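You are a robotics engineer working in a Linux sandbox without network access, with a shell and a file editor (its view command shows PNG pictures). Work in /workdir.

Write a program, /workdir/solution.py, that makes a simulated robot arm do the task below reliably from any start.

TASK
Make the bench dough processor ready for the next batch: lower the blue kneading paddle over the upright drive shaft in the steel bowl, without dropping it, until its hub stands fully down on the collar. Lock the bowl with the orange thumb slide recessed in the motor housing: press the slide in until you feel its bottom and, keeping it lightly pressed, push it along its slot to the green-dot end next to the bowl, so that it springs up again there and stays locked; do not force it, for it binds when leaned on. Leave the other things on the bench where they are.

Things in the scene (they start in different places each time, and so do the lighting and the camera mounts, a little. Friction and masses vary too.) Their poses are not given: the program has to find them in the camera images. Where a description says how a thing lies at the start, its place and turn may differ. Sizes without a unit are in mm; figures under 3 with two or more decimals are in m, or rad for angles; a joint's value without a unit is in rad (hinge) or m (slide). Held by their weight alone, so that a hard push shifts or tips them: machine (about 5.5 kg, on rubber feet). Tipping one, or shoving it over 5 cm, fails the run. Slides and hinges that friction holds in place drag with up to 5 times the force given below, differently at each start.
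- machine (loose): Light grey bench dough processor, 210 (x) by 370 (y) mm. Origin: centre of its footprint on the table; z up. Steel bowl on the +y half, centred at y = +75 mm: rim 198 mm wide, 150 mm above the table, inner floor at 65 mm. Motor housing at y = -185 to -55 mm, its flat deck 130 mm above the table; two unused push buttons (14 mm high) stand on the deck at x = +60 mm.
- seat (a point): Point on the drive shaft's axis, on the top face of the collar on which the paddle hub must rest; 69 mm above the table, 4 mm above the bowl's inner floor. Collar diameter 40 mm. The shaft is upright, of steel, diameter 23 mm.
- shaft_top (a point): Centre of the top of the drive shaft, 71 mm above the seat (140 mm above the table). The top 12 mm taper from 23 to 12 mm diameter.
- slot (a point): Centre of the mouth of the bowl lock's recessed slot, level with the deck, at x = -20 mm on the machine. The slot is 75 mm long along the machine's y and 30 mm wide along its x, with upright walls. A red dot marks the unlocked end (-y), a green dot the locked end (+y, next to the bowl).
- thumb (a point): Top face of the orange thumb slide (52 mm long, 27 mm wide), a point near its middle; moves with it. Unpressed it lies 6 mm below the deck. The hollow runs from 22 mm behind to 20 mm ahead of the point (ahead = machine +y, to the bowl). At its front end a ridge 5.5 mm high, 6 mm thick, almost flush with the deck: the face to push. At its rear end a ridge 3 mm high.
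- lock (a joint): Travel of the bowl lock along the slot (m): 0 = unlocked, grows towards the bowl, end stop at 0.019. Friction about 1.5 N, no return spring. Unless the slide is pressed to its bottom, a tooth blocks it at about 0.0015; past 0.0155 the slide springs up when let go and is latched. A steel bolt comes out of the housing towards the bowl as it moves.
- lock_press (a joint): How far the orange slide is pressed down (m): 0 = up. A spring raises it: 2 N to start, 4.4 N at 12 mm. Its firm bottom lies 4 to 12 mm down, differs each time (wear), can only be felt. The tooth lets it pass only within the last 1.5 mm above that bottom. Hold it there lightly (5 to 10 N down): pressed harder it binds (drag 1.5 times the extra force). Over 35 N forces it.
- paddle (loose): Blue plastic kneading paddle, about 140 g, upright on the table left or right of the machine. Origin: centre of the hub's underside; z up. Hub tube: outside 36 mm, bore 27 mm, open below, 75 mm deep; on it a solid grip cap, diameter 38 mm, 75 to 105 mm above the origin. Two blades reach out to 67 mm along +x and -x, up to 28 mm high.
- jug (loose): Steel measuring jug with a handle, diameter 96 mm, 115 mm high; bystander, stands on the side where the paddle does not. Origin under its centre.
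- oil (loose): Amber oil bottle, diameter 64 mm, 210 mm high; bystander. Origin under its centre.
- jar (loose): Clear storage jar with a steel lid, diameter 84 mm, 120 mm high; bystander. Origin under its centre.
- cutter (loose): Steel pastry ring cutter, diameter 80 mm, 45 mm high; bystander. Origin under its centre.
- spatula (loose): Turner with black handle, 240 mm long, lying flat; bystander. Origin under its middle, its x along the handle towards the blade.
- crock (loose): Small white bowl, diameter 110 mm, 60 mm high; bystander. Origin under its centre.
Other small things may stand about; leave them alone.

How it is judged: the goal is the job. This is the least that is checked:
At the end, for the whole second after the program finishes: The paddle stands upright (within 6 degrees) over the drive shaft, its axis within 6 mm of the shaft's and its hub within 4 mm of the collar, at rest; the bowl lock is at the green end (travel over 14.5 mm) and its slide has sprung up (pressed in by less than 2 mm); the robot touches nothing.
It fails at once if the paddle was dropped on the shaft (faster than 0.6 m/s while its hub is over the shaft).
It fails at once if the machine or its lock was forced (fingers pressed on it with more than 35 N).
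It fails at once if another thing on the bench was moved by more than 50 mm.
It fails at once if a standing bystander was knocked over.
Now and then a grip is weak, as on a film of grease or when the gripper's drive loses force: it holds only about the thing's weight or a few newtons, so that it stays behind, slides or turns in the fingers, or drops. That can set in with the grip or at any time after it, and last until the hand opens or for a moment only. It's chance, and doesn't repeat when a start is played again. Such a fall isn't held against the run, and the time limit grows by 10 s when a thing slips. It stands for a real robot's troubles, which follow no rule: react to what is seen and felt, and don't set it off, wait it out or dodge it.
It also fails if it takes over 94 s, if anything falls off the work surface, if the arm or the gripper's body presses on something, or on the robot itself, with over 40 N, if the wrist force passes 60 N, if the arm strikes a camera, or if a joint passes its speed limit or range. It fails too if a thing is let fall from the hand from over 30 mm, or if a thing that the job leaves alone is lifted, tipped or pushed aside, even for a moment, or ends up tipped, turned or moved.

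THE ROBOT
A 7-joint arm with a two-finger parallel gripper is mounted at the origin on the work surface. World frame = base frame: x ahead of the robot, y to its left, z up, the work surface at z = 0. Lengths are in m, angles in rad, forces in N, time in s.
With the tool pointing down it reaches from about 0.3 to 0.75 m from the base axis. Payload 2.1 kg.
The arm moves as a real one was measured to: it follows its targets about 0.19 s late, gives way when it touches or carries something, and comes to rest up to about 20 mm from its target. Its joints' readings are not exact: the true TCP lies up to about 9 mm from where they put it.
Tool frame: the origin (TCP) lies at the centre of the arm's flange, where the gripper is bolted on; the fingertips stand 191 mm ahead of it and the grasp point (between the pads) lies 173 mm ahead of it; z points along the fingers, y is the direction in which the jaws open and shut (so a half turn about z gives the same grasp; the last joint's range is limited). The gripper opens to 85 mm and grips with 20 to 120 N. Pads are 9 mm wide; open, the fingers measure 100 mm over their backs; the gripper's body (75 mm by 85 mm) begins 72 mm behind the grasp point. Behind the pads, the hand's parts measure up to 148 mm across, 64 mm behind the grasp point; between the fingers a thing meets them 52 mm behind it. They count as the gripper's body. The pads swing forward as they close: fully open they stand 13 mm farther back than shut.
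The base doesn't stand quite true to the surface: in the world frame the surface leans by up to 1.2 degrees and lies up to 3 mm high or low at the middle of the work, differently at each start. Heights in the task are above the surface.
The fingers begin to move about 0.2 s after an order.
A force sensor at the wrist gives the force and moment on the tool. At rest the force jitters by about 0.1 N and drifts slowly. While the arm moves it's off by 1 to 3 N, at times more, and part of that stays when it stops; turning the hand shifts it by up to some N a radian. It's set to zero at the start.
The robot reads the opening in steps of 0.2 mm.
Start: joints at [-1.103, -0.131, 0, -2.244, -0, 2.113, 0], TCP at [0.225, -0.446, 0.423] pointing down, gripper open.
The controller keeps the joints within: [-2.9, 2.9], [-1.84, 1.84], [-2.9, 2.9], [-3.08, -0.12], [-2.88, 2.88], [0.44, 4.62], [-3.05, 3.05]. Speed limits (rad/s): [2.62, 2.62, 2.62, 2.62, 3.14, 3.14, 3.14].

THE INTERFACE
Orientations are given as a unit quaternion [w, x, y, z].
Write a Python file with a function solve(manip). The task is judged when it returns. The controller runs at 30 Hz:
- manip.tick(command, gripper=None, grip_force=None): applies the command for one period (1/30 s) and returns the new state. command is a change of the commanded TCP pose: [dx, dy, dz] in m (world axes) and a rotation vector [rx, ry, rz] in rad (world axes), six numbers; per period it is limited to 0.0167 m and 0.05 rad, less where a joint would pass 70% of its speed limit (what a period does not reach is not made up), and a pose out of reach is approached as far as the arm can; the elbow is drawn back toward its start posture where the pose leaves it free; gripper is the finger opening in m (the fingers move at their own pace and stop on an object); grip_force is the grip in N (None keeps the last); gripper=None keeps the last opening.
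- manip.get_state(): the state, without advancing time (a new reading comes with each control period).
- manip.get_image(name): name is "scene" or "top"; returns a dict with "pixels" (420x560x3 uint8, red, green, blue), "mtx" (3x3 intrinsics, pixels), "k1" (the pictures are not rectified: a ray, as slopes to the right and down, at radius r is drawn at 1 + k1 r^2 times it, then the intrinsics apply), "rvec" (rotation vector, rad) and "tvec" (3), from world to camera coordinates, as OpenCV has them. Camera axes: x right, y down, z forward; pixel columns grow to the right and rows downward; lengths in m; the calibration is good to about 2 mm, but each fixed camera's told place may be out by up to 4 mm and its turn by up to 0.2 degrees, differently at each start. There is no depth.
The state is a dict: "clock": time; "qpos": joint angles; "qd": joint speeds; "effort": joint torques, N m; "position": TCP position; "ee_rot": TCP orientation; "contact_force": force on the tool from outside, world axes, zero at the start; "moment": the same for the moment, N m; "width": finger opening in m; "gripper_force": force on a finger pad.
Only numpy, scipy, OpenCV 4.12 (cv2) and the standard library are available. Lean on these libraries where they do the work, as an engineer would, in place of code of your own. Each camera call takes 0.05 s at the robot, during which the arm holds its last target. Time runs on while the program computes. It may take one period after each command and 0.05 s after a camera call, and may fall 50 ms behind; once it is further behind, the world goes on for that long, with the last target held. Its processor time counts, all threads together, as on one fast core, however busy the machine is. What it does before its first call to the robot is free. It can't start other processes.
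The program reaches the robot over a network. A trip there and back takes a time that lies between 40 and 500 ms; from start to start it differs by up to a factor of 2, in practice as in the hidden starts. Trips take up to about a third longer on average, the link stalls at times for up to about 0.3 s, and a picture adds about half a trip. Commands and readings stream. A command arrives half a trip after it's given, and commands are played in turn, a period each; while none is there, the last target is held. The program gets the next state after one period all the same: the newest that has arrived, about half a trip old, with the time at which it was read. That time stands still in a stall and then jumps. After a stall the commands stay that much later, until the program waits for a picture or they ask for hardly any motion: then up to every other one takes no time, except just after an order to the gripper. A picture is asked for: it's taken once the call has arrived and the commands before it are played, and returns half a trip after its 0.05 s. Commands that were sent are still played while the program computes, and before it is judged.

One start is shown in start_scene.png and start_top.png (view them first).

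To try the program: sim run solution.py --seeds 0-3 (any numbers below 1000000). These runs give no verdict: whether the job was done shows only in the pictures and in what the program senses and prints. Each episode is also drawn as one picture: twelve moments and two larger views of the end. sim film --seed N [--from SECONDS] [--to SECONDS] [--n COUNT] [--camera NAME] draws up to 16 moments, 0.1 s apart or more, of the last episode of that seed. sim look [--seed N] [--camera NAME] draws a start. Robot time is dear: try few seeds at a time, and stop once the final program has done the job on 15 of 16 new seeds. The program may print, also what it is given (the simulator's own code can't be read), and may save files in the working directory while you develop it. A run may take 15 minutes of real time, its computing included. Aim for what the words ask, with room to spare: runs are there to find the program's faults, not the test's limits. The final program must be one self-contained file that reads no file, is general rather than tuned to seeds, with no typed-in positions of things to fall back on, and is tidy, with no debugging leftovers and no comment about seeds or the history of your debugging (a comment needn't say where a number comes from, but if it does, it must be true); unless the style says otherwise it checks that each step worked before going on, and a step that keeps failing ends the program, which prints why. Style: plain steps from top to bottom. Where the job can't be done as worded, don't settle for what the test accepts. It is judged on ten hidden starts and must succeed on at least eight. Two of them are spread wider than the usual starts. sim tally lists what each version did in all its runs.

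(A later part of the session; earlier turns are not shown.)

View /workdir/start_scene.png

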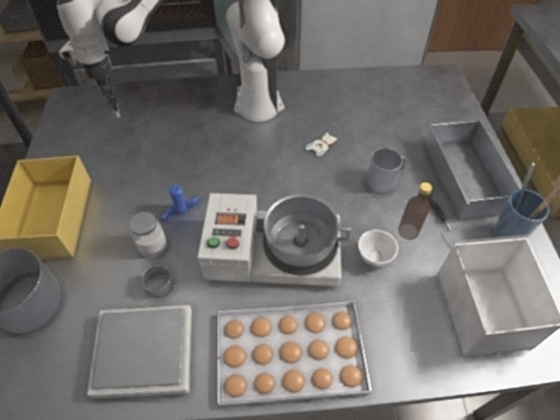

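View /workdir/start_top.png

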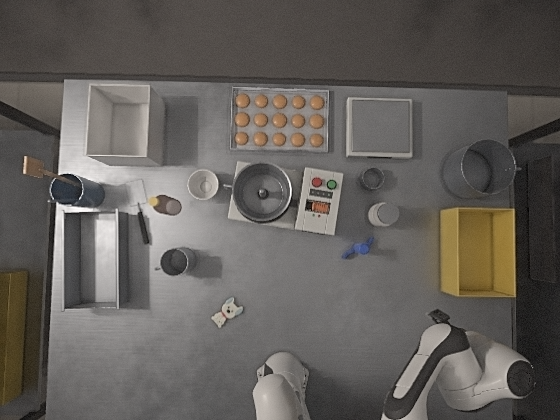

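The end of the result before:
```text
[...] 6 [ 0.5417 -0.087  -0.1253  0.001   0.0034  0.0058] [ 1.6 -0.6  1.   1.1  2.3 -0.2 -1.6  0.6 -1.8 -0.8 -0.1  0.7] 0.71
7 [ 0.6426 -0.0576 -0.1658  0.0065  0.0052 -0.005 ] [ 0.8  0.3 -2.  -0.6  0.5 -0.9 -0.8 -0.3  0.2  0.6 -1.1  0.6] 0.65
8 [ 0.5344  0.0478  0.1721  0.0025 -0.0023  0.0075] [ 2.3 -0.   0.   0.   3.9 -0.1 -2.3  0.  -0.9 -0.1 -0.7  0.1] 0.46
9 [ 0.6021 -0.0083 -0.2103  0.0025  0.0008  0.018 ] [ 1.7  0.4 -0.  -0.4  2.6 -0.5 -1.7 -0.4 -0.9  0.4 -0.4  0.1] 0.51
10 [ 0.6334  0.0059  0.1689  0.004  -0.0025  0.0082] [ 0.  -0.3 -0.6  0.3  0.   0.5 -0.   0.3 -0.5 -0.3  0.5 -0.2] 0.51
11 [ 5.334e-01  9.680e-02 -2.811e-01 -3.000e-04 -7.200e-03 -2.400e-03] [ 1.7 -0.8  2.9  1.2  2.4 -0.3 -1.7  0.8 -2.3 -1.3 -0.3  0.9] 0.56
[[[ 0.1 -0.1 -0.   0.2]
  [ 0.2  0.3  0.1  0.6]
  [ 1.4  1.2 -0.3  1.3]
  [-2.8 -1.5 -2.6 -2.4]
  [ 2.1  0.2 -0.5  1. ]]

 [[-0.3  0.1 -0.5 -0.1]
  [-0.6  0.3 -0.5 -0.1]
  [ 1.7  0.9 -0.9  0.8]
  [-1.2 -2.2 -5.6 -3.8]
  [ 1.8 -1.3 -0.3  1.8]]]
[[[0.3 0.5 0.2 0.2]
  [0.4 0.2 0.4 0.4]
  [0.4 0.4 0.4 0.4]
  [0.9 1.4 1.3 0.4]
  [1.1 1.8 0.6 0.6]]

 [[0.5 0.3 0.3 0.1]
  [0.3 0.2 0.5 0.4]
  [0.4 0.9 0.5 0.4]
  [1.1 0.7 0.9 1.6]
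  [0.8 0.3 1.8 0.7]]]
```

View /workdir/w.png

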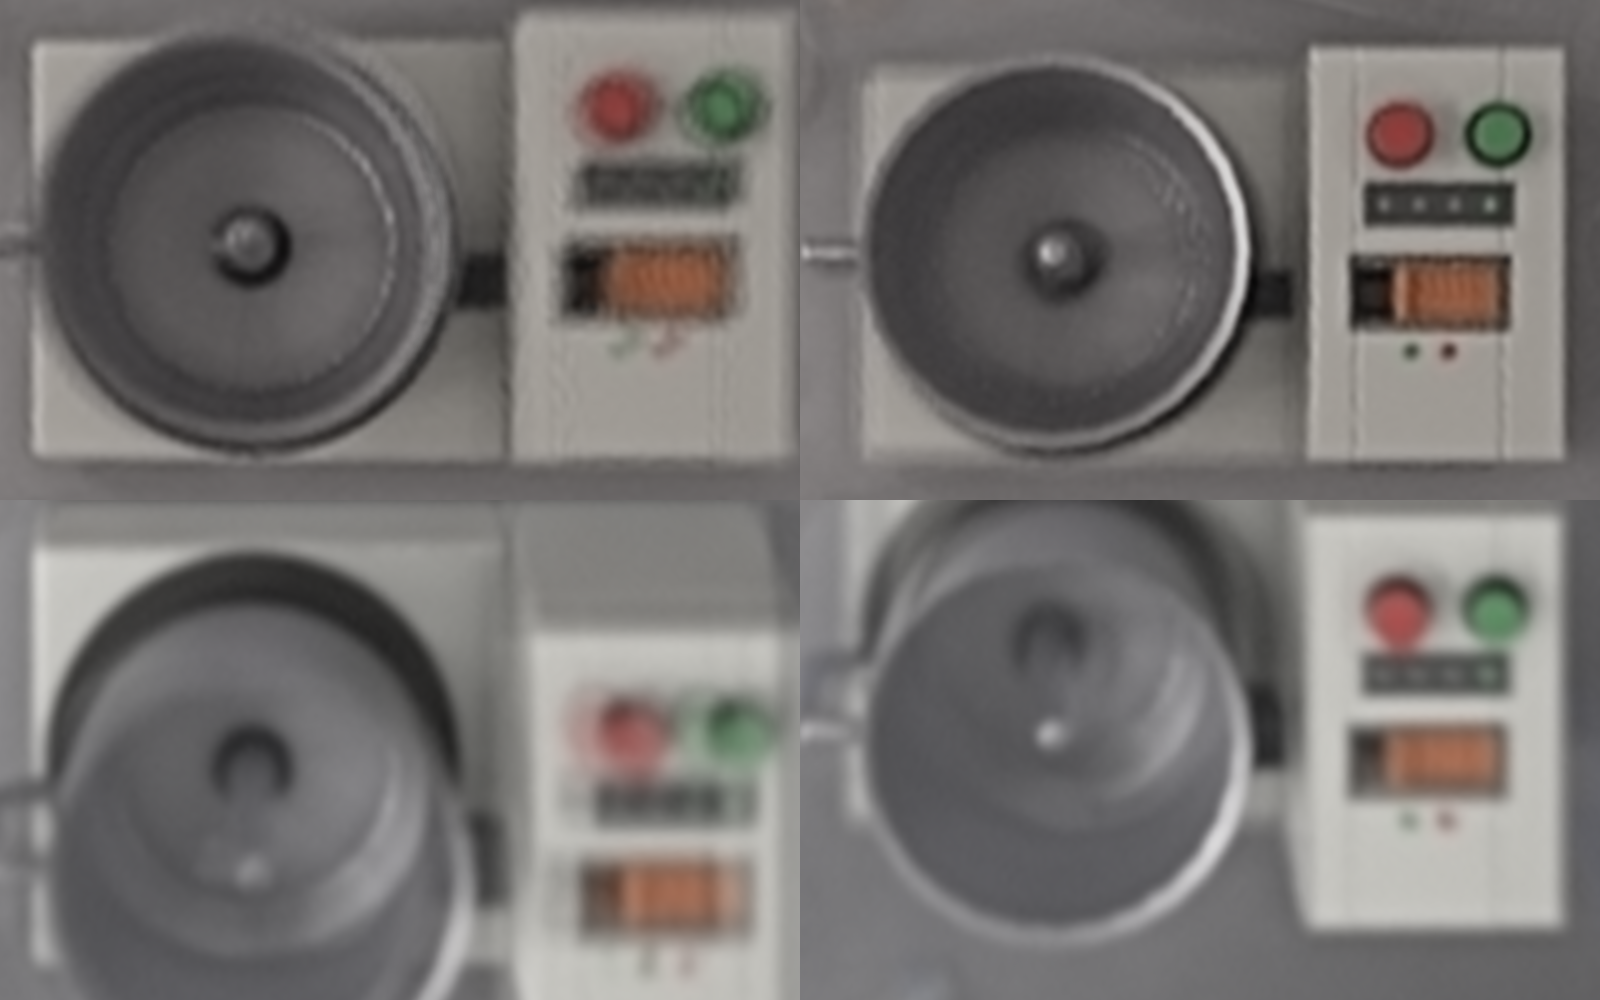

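```bash
cd /workdir; cat vis.py > exp1.py; cat >> exp1.py <<'E'
import pickle
def down(yaw): return yawed(yaw)@np.diag([1.,-1,-1])
def solve(manip):
    L=[];I=[]
    s=manip.get_state()
    rot=lambda s:Rotation.from_quat(s['ee_rot'],scalar_first=True).as_matrix()
    C=dict(p=s['position'].copy(),R=rot(s),tag='')
    def step(tip,R,g=None):
        p=tip-R[:,2]*.191
        s=manip.tick(np.r_[p-C['p'],Rotation.from_matrix(R@C['R'].T).as_rotvec()],g);C['p']=p;C['R']=R
        L.append(dict(s,cmd=tip.copy(),R=R,tip=s['position']+rot(s)[:,2]*.191,Rm=rot(s),tag=C['tag']));return s
    cur=lambda:C['p']+C['R'][:,2]*.191
    def move(tip,R,T,wait,g=None,lin=False):
        a=cur();R0=C['R'];w=Rotation.from_matrix(R@R0.T).as_rotvec();n=int(T*30)
        for i in range(1,n+1):
            u=i/n;u=u if lin else u*u*(3-2*u);step(a+(tip-a)*u,turn(w*u)@R0,g)
        for i in range(int(wait*30)):step(tip,R,g)
        l=L[-1];print(C['tag'],round(l['clock'],1),'err',((l['tip']-tip)*1e3).round(1),'rot',np.degrees(Rotation.from_matrix(l['Rm']@R.T).as_rotvec()).round(2),'F',l['contact_force'].round(1))
    top=manip.get_image('top');m=rough_machine(top);I.append(top);I.append(manip.get_image('scene'))
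    at=lambda x,y,z:np.r_[m[:2],0]+yawed(m[2])@[x,y,z]
    R=down(m[2])
    move(np.array([.4,-.32,.25]),R,2,1.5)
    move(at(-.075,-.12,.2),R,2,1.5,0)
    for ax in range(3):
        d=np.eye(3)[ax]
        C['tag']='ramp%d'%ax
        move(cur()+d*.02,R,1.5,.7,lin=True);move(cur()-d*.02,R,1.5,.7,lin=True)
    C['tag']='app';move(cur()-[0,0,.04],R,1,1);f0=L[-1]['contact_force'][2]
    C['tag']='touch'
    for i in range(200):
        s=step(cur()-[0,0,.0004],R)
        if s['contact_force'][2]-f0>9:break
    move(cur(),R,.1,1);I.append(manip.get_image('scene'));I.append(manip.get_image('top'))
    C['tag']='up';move(cur()+[0,0,.04],R,3,1,lin=True)
    pickle.dump((L,I,m),open('/workdir/data/e1.pkl','wb'))
E
sim run exp1.py --seeds 0
cat > pl.py <<'E'
import pickle,sys,numpy as np,cv2
def plot(series,t,fn,W=1800,H=260):
    out=[]
    for name,Y in series:
        Y=np.asarray(Y,float).reshape(len(t),-1);im=np.full((H,W,3),255,np.uint8);lo,hi=np.nanmin(Y),np.nanmax(Y)+1e-9
        X=((t-t[0])/(t[-1]-t[0])*(W-60)+55)
        st=10**np.floor(np.log10((hi-lo)/2.5));st*=2 if (hi-lo)/st>12 else 1
        for v in np.arange(np.ceil(lo/st)*st,hi,st):
            y=int(H-10-(v-lo)/(hi-lo)*(H-25));cv2.line(im,(50,y),(W,y),(225,)*3);cv2.putText(im,'%g'%round(v,4),(2,y+4),0,.4,(0,0,0))
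        for v in np.arange(np.ceil(t[0]),t[-1]):
            x=int(np.interp(v,t,X));cv2.line(im,(x,0),(x,H),(225,)*3);cv2.putText(im,'%d'%v,(x,H-1),0,.35,(0,0,0))
        for j in range(Y.shape[1]):cv2.polylines(im,[np.c_[X,H-10-(Y[:,j]-lo)/(hi-lo)*(H-25)].astype(np.int32)],False,[(0,0,255),(0,160,0),(255,0,0),(0,0,0),(200,0,200),(0,160,200),(160,160,0)][j],1,cv2.LINE_AA)
        cv2.putText(im,name,(60,14),0,.5,(0,0,0));out.append(im)
    cv2.imwrite(fn,np.vstack(out))
E
python3 -c "
from pl import *
from scipy.spatial.transform import Rotation as Ro
L,I,m=pickle.load(open('data/e1.pkl','rb'));L=L[190:];g=lambda k:np.array([l[k] for l in L]);t=(np.arange(len(L))+190)/30
c=g('cmd')[0]
plot([('cmd',(g('cmd')-c)*1e3),('tip',(g('tip')-c)*1e3),('err',(g('tip')-g('cmd'))*1e3),('rot',np.degrees(Ro.from_matrix(g('Rm')@g('R').transpose(0,2,1)).as_rotvec())),('F',g('contact_force')),('M',g('moment')),('clock',g('clock')-t)],t,'v.png')
cv2.imwrite('w.png',np.vstack([cv2.resize(I[2]['pixels'][80:280,150:380],None,fx=4,fy=4,interpolation=cv2.INTER_CUBIC),cv2.resize(I[3]['pixels'][140:340,180:410],None,fx=4,fy=4,interpolation=cv2.INTER_CUBIC)])[...,::-1])
"
```

View /workdir/v.png

View /workdir/w.png

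```text
seed 0: ran (35.59 s)
  peaks (forces smoothed over 0.04 s; joint_speed as a share of its limit): {'wrist_N': 18.94, 'joint_speed': 0.13}
  printed:
     4.7 err [-1.7 -0.4 -4.4] rot [-1.08 -0.57 -1.01] F [-5.2 -1.3 -0.3]
     8.2 err [-1.9  0.9  1.1] rot [0.75 0.52 0.94] F [-5.3 -1.5  0.3]
    ramp0 10.4 err [-8.7  2.1 -1.7] rot [0.95 0.21 0.84] F [-5.2 -1.2  0. ]
    ramp0 12.6 err [ 5.5  1.8 -4.6] rot [1.1  0.61 0.86] F [-5.4 -0.9  0. ]
    ramp1 14.8 err [ 4.   1.1 -4.3] rot [1.06 0.63 0.85] F [-5.6 -1.2 -0.1]
    ramp1 17.0 err [ 3.4  4.2 -4.2] rot [ 0.78  0.63 -0.62] F [-5.3 -1.2  0.2]
    ramp2 19.2 err [ 4.5  3.8 -9.1] rot [ 0.73 -0.71 -0.65] F [-5.3 -0.8  0.1]
    ramp2 21.4 err [-2.2  4.2  1.5] rot [ 0.78  0.5  -0.65] F [-5.2 -1.   0.1]
    app 23.4 err [-2.2  3.7  0.6] rot [ 0.72  0.57 -0.73] F [-5.4 -0.9  0.1]
    touch 28.2 err [-1.9  3.4 20.9] rot [ 0.67  0.42 -0.78] F [-12.3  -0.6  17.7]
    up 33.9 err [ 2.9  3.2 -8.6] rot [ 0.62 -0.78 -0.77] F [-5.3 -1.1 -0.2]
seed 0 drawn, picture: /workdir/pics/film_13_0.png
1 run
```

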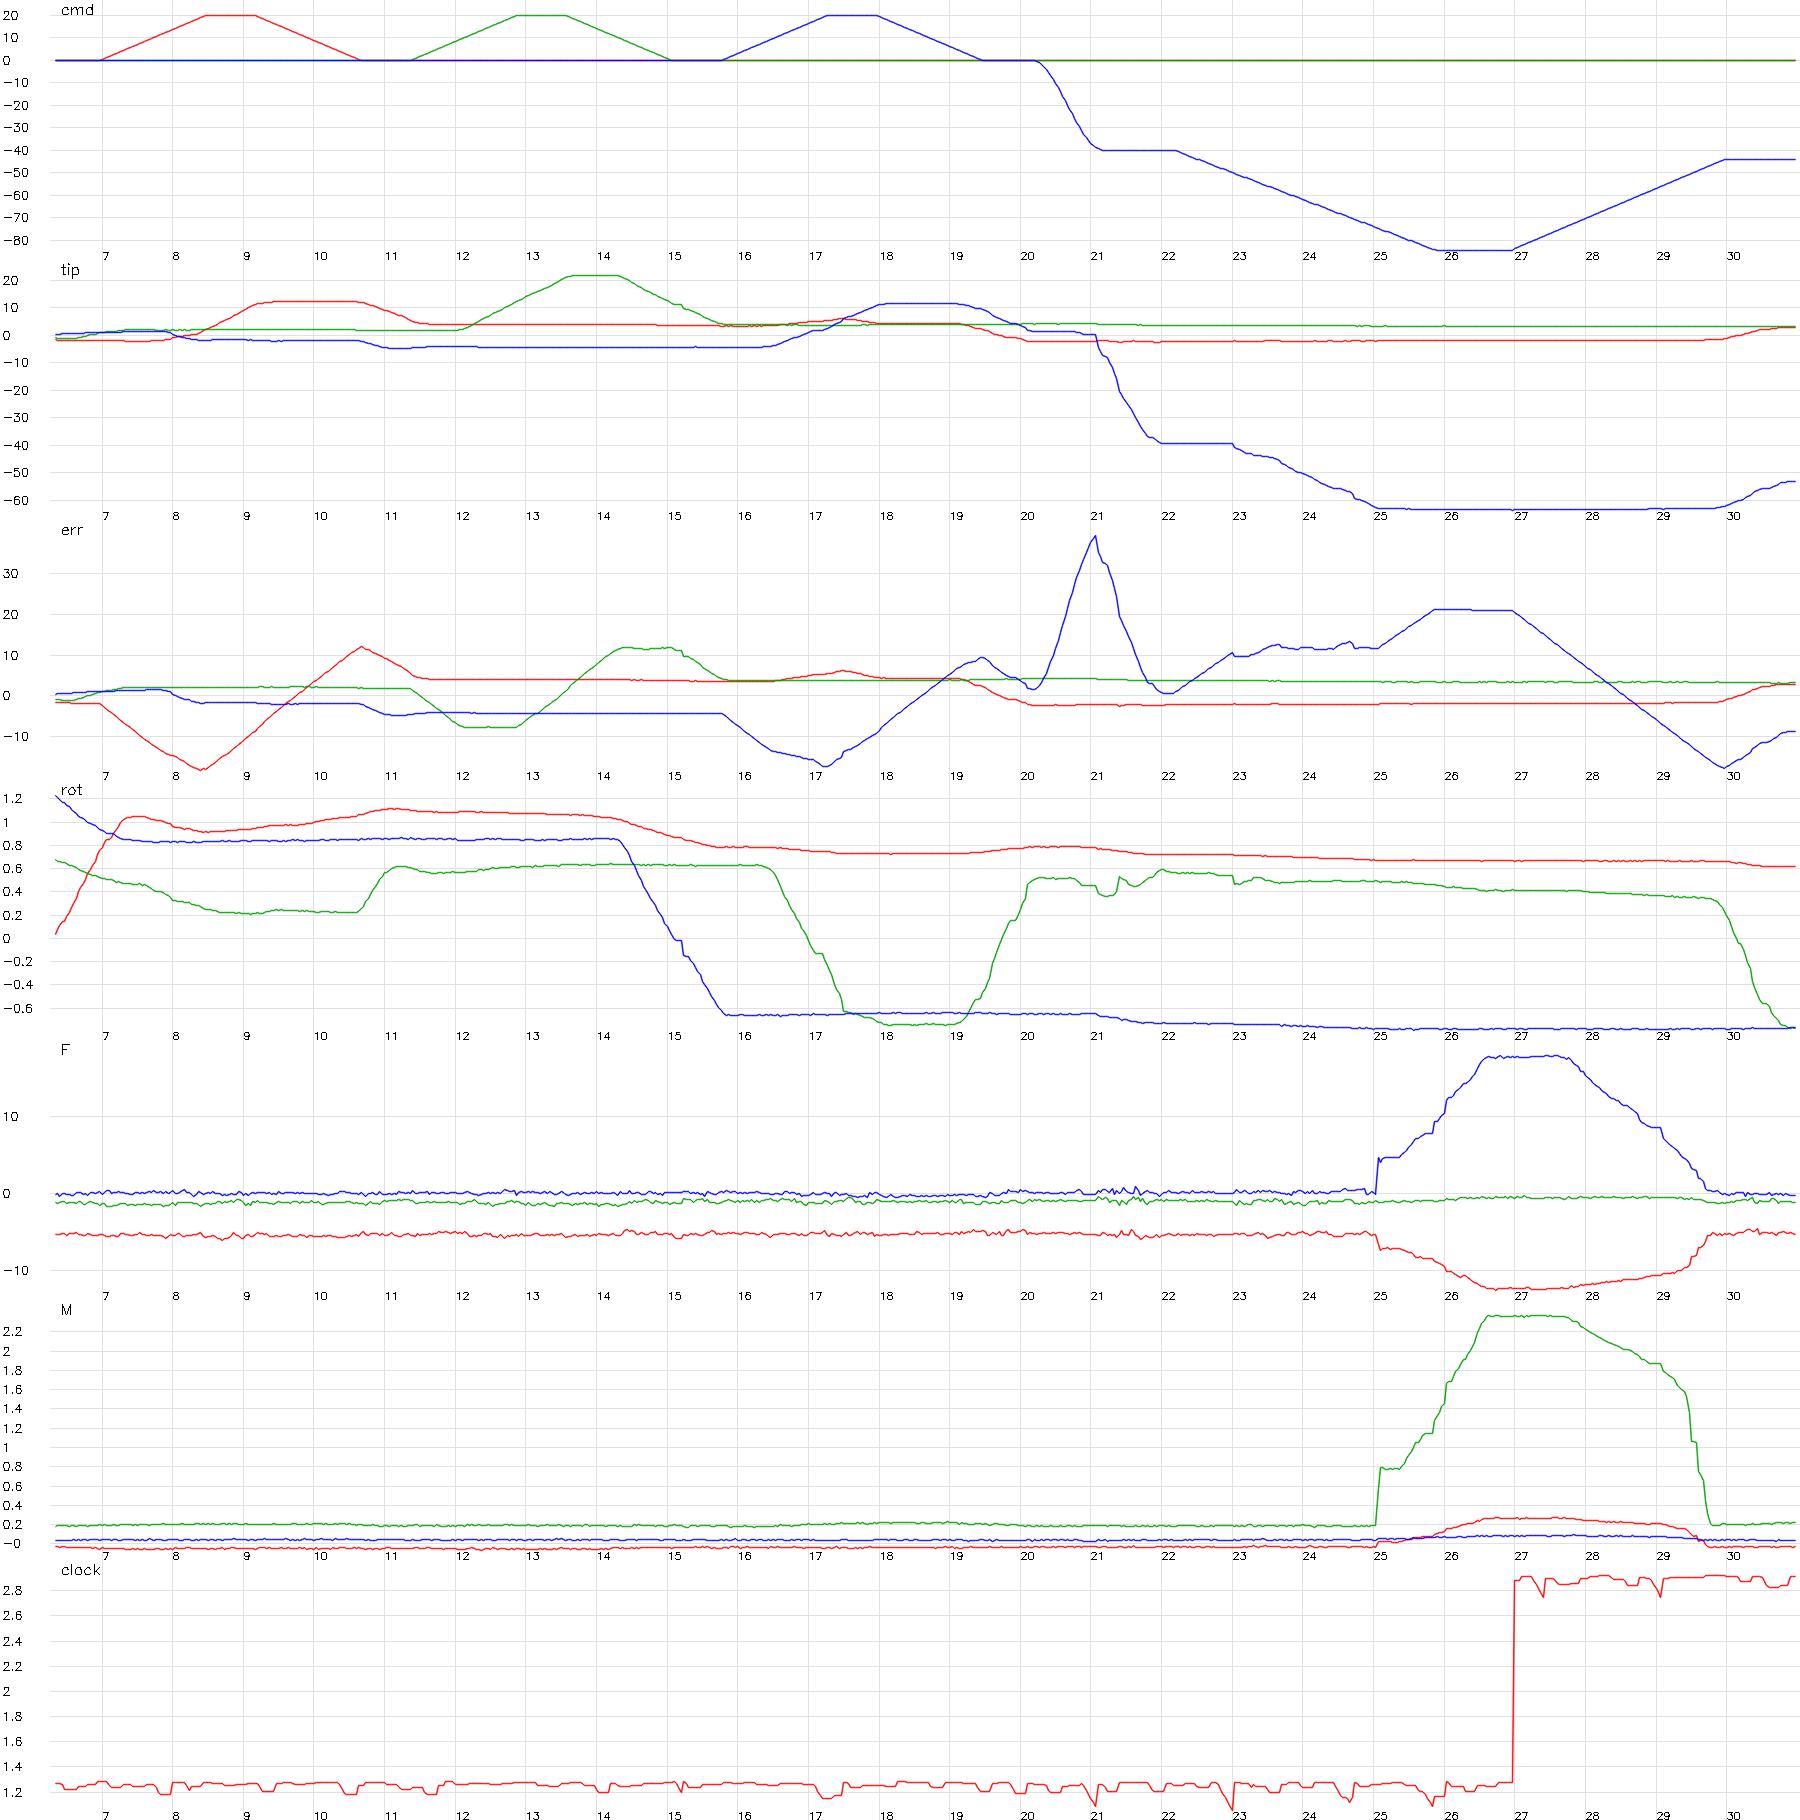

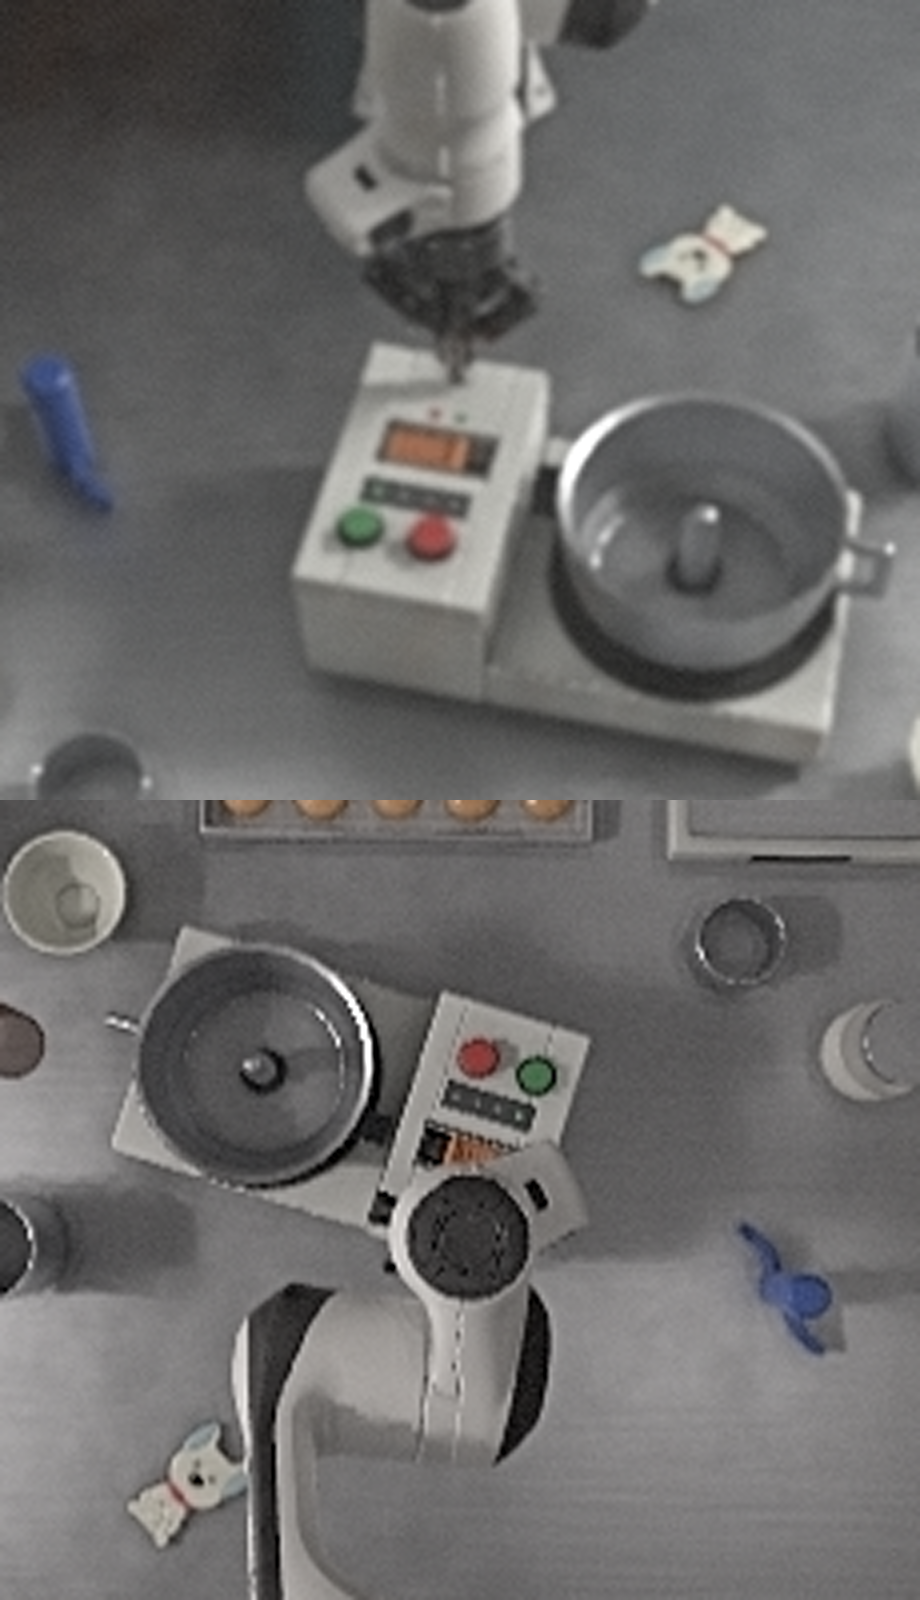

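```bash
cd /workdir; cat > kin.py <<'E'
import numpy as np
DH=[(0,.333,0),(0,0,-1),(0,.316,1),(.0825,0,1),(-.0825,.384,-1),(0,0,1),(.088,.107,1)]
def fk(q):
    R=np.eye(3);p=np.zeros(3);ax=[];o=[]
    for (a,d,t),x in zip(DH,q):
        ca,sa=np.cos(t*np.pi/2),t;c,s=np.cos(x),np.sin(x)
        p=p+R[:,0]*a;R=R@np.array([[1,0,0],[0,ca,-sa],[0,sa,ca]])@np.array([[c,-s,0],[s,c,0],[0,0,1]]);p=p+R[:,2]*d;ax.append(R[:,2]);o.append(p)
    tip=p+R[:,2]*.191;ax=np.array(ax)
    return p,R,np.vstack([np.cross(ax,tip-np.array(o)).T,ax.T])
E
python3 -c "
from pl import *;from kin import *
from scipy.spatial.transform import Rotation as Ro
L,I,m=pickle.load(open('data/e1.pkl','rb'));print(fk(L[300]['qpos'])[:2],L[300]['position'],L[300]['Rm'],L[300]['qpos'])
E=[];D=20
for i in range(D,len(L)):
  l=L[i];c=L[i-D];e=np.r_[c['cmd']-l['tip'],Ro.from_matrix(c['R']@l['Rm'].T).as_rotvec()];E.append(np.linalg.pinv(fk(l['qpos'])[2])@e)
E=np.clip(np.array(E)*1e3,-25,25);t=np.arange(D,len(L))/30;Q=np.array([l['qpos'] for l in L[D:]]);Q=np.clip(Q-Q[200],-.12,.12)*1e3
T=np.array([l['effort'] for l in L[D:]]);T=np.clip(T-T[200],-6,6)
plot([('e246',E[:,1::2]),('q246',Q[:,1::2]),('e1357',E[:,::2]),('q1357',Q[:,::2]),('t246',T[:,1::2]),('t1357',T[:,::2])],t,'v.png')
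"
```

View /workdir/v.png

```text
(array([ 0.46706301, -0.02598972,  0.38908689]), array([[ 0.96458191, -0.26375016, -0.00419427],
       [-0.26364258, -0.96446438,  0.01735061],
       [-0.00862145, -0.01563029, -0.99984067]])) [ 0.4670629  -0.02598926  0.38906089] [[ 0.96458191 -0.26375016 -0.00419427]
 [-0.26364258 -0.96446438  0.01735061]
 [-0.00862145 -0.01563029 -0.99984067]] [-0.13860344 -0.18648631  0.07972325 -2.3941049   0.03945161  2.20259211
  0.18318749]
```

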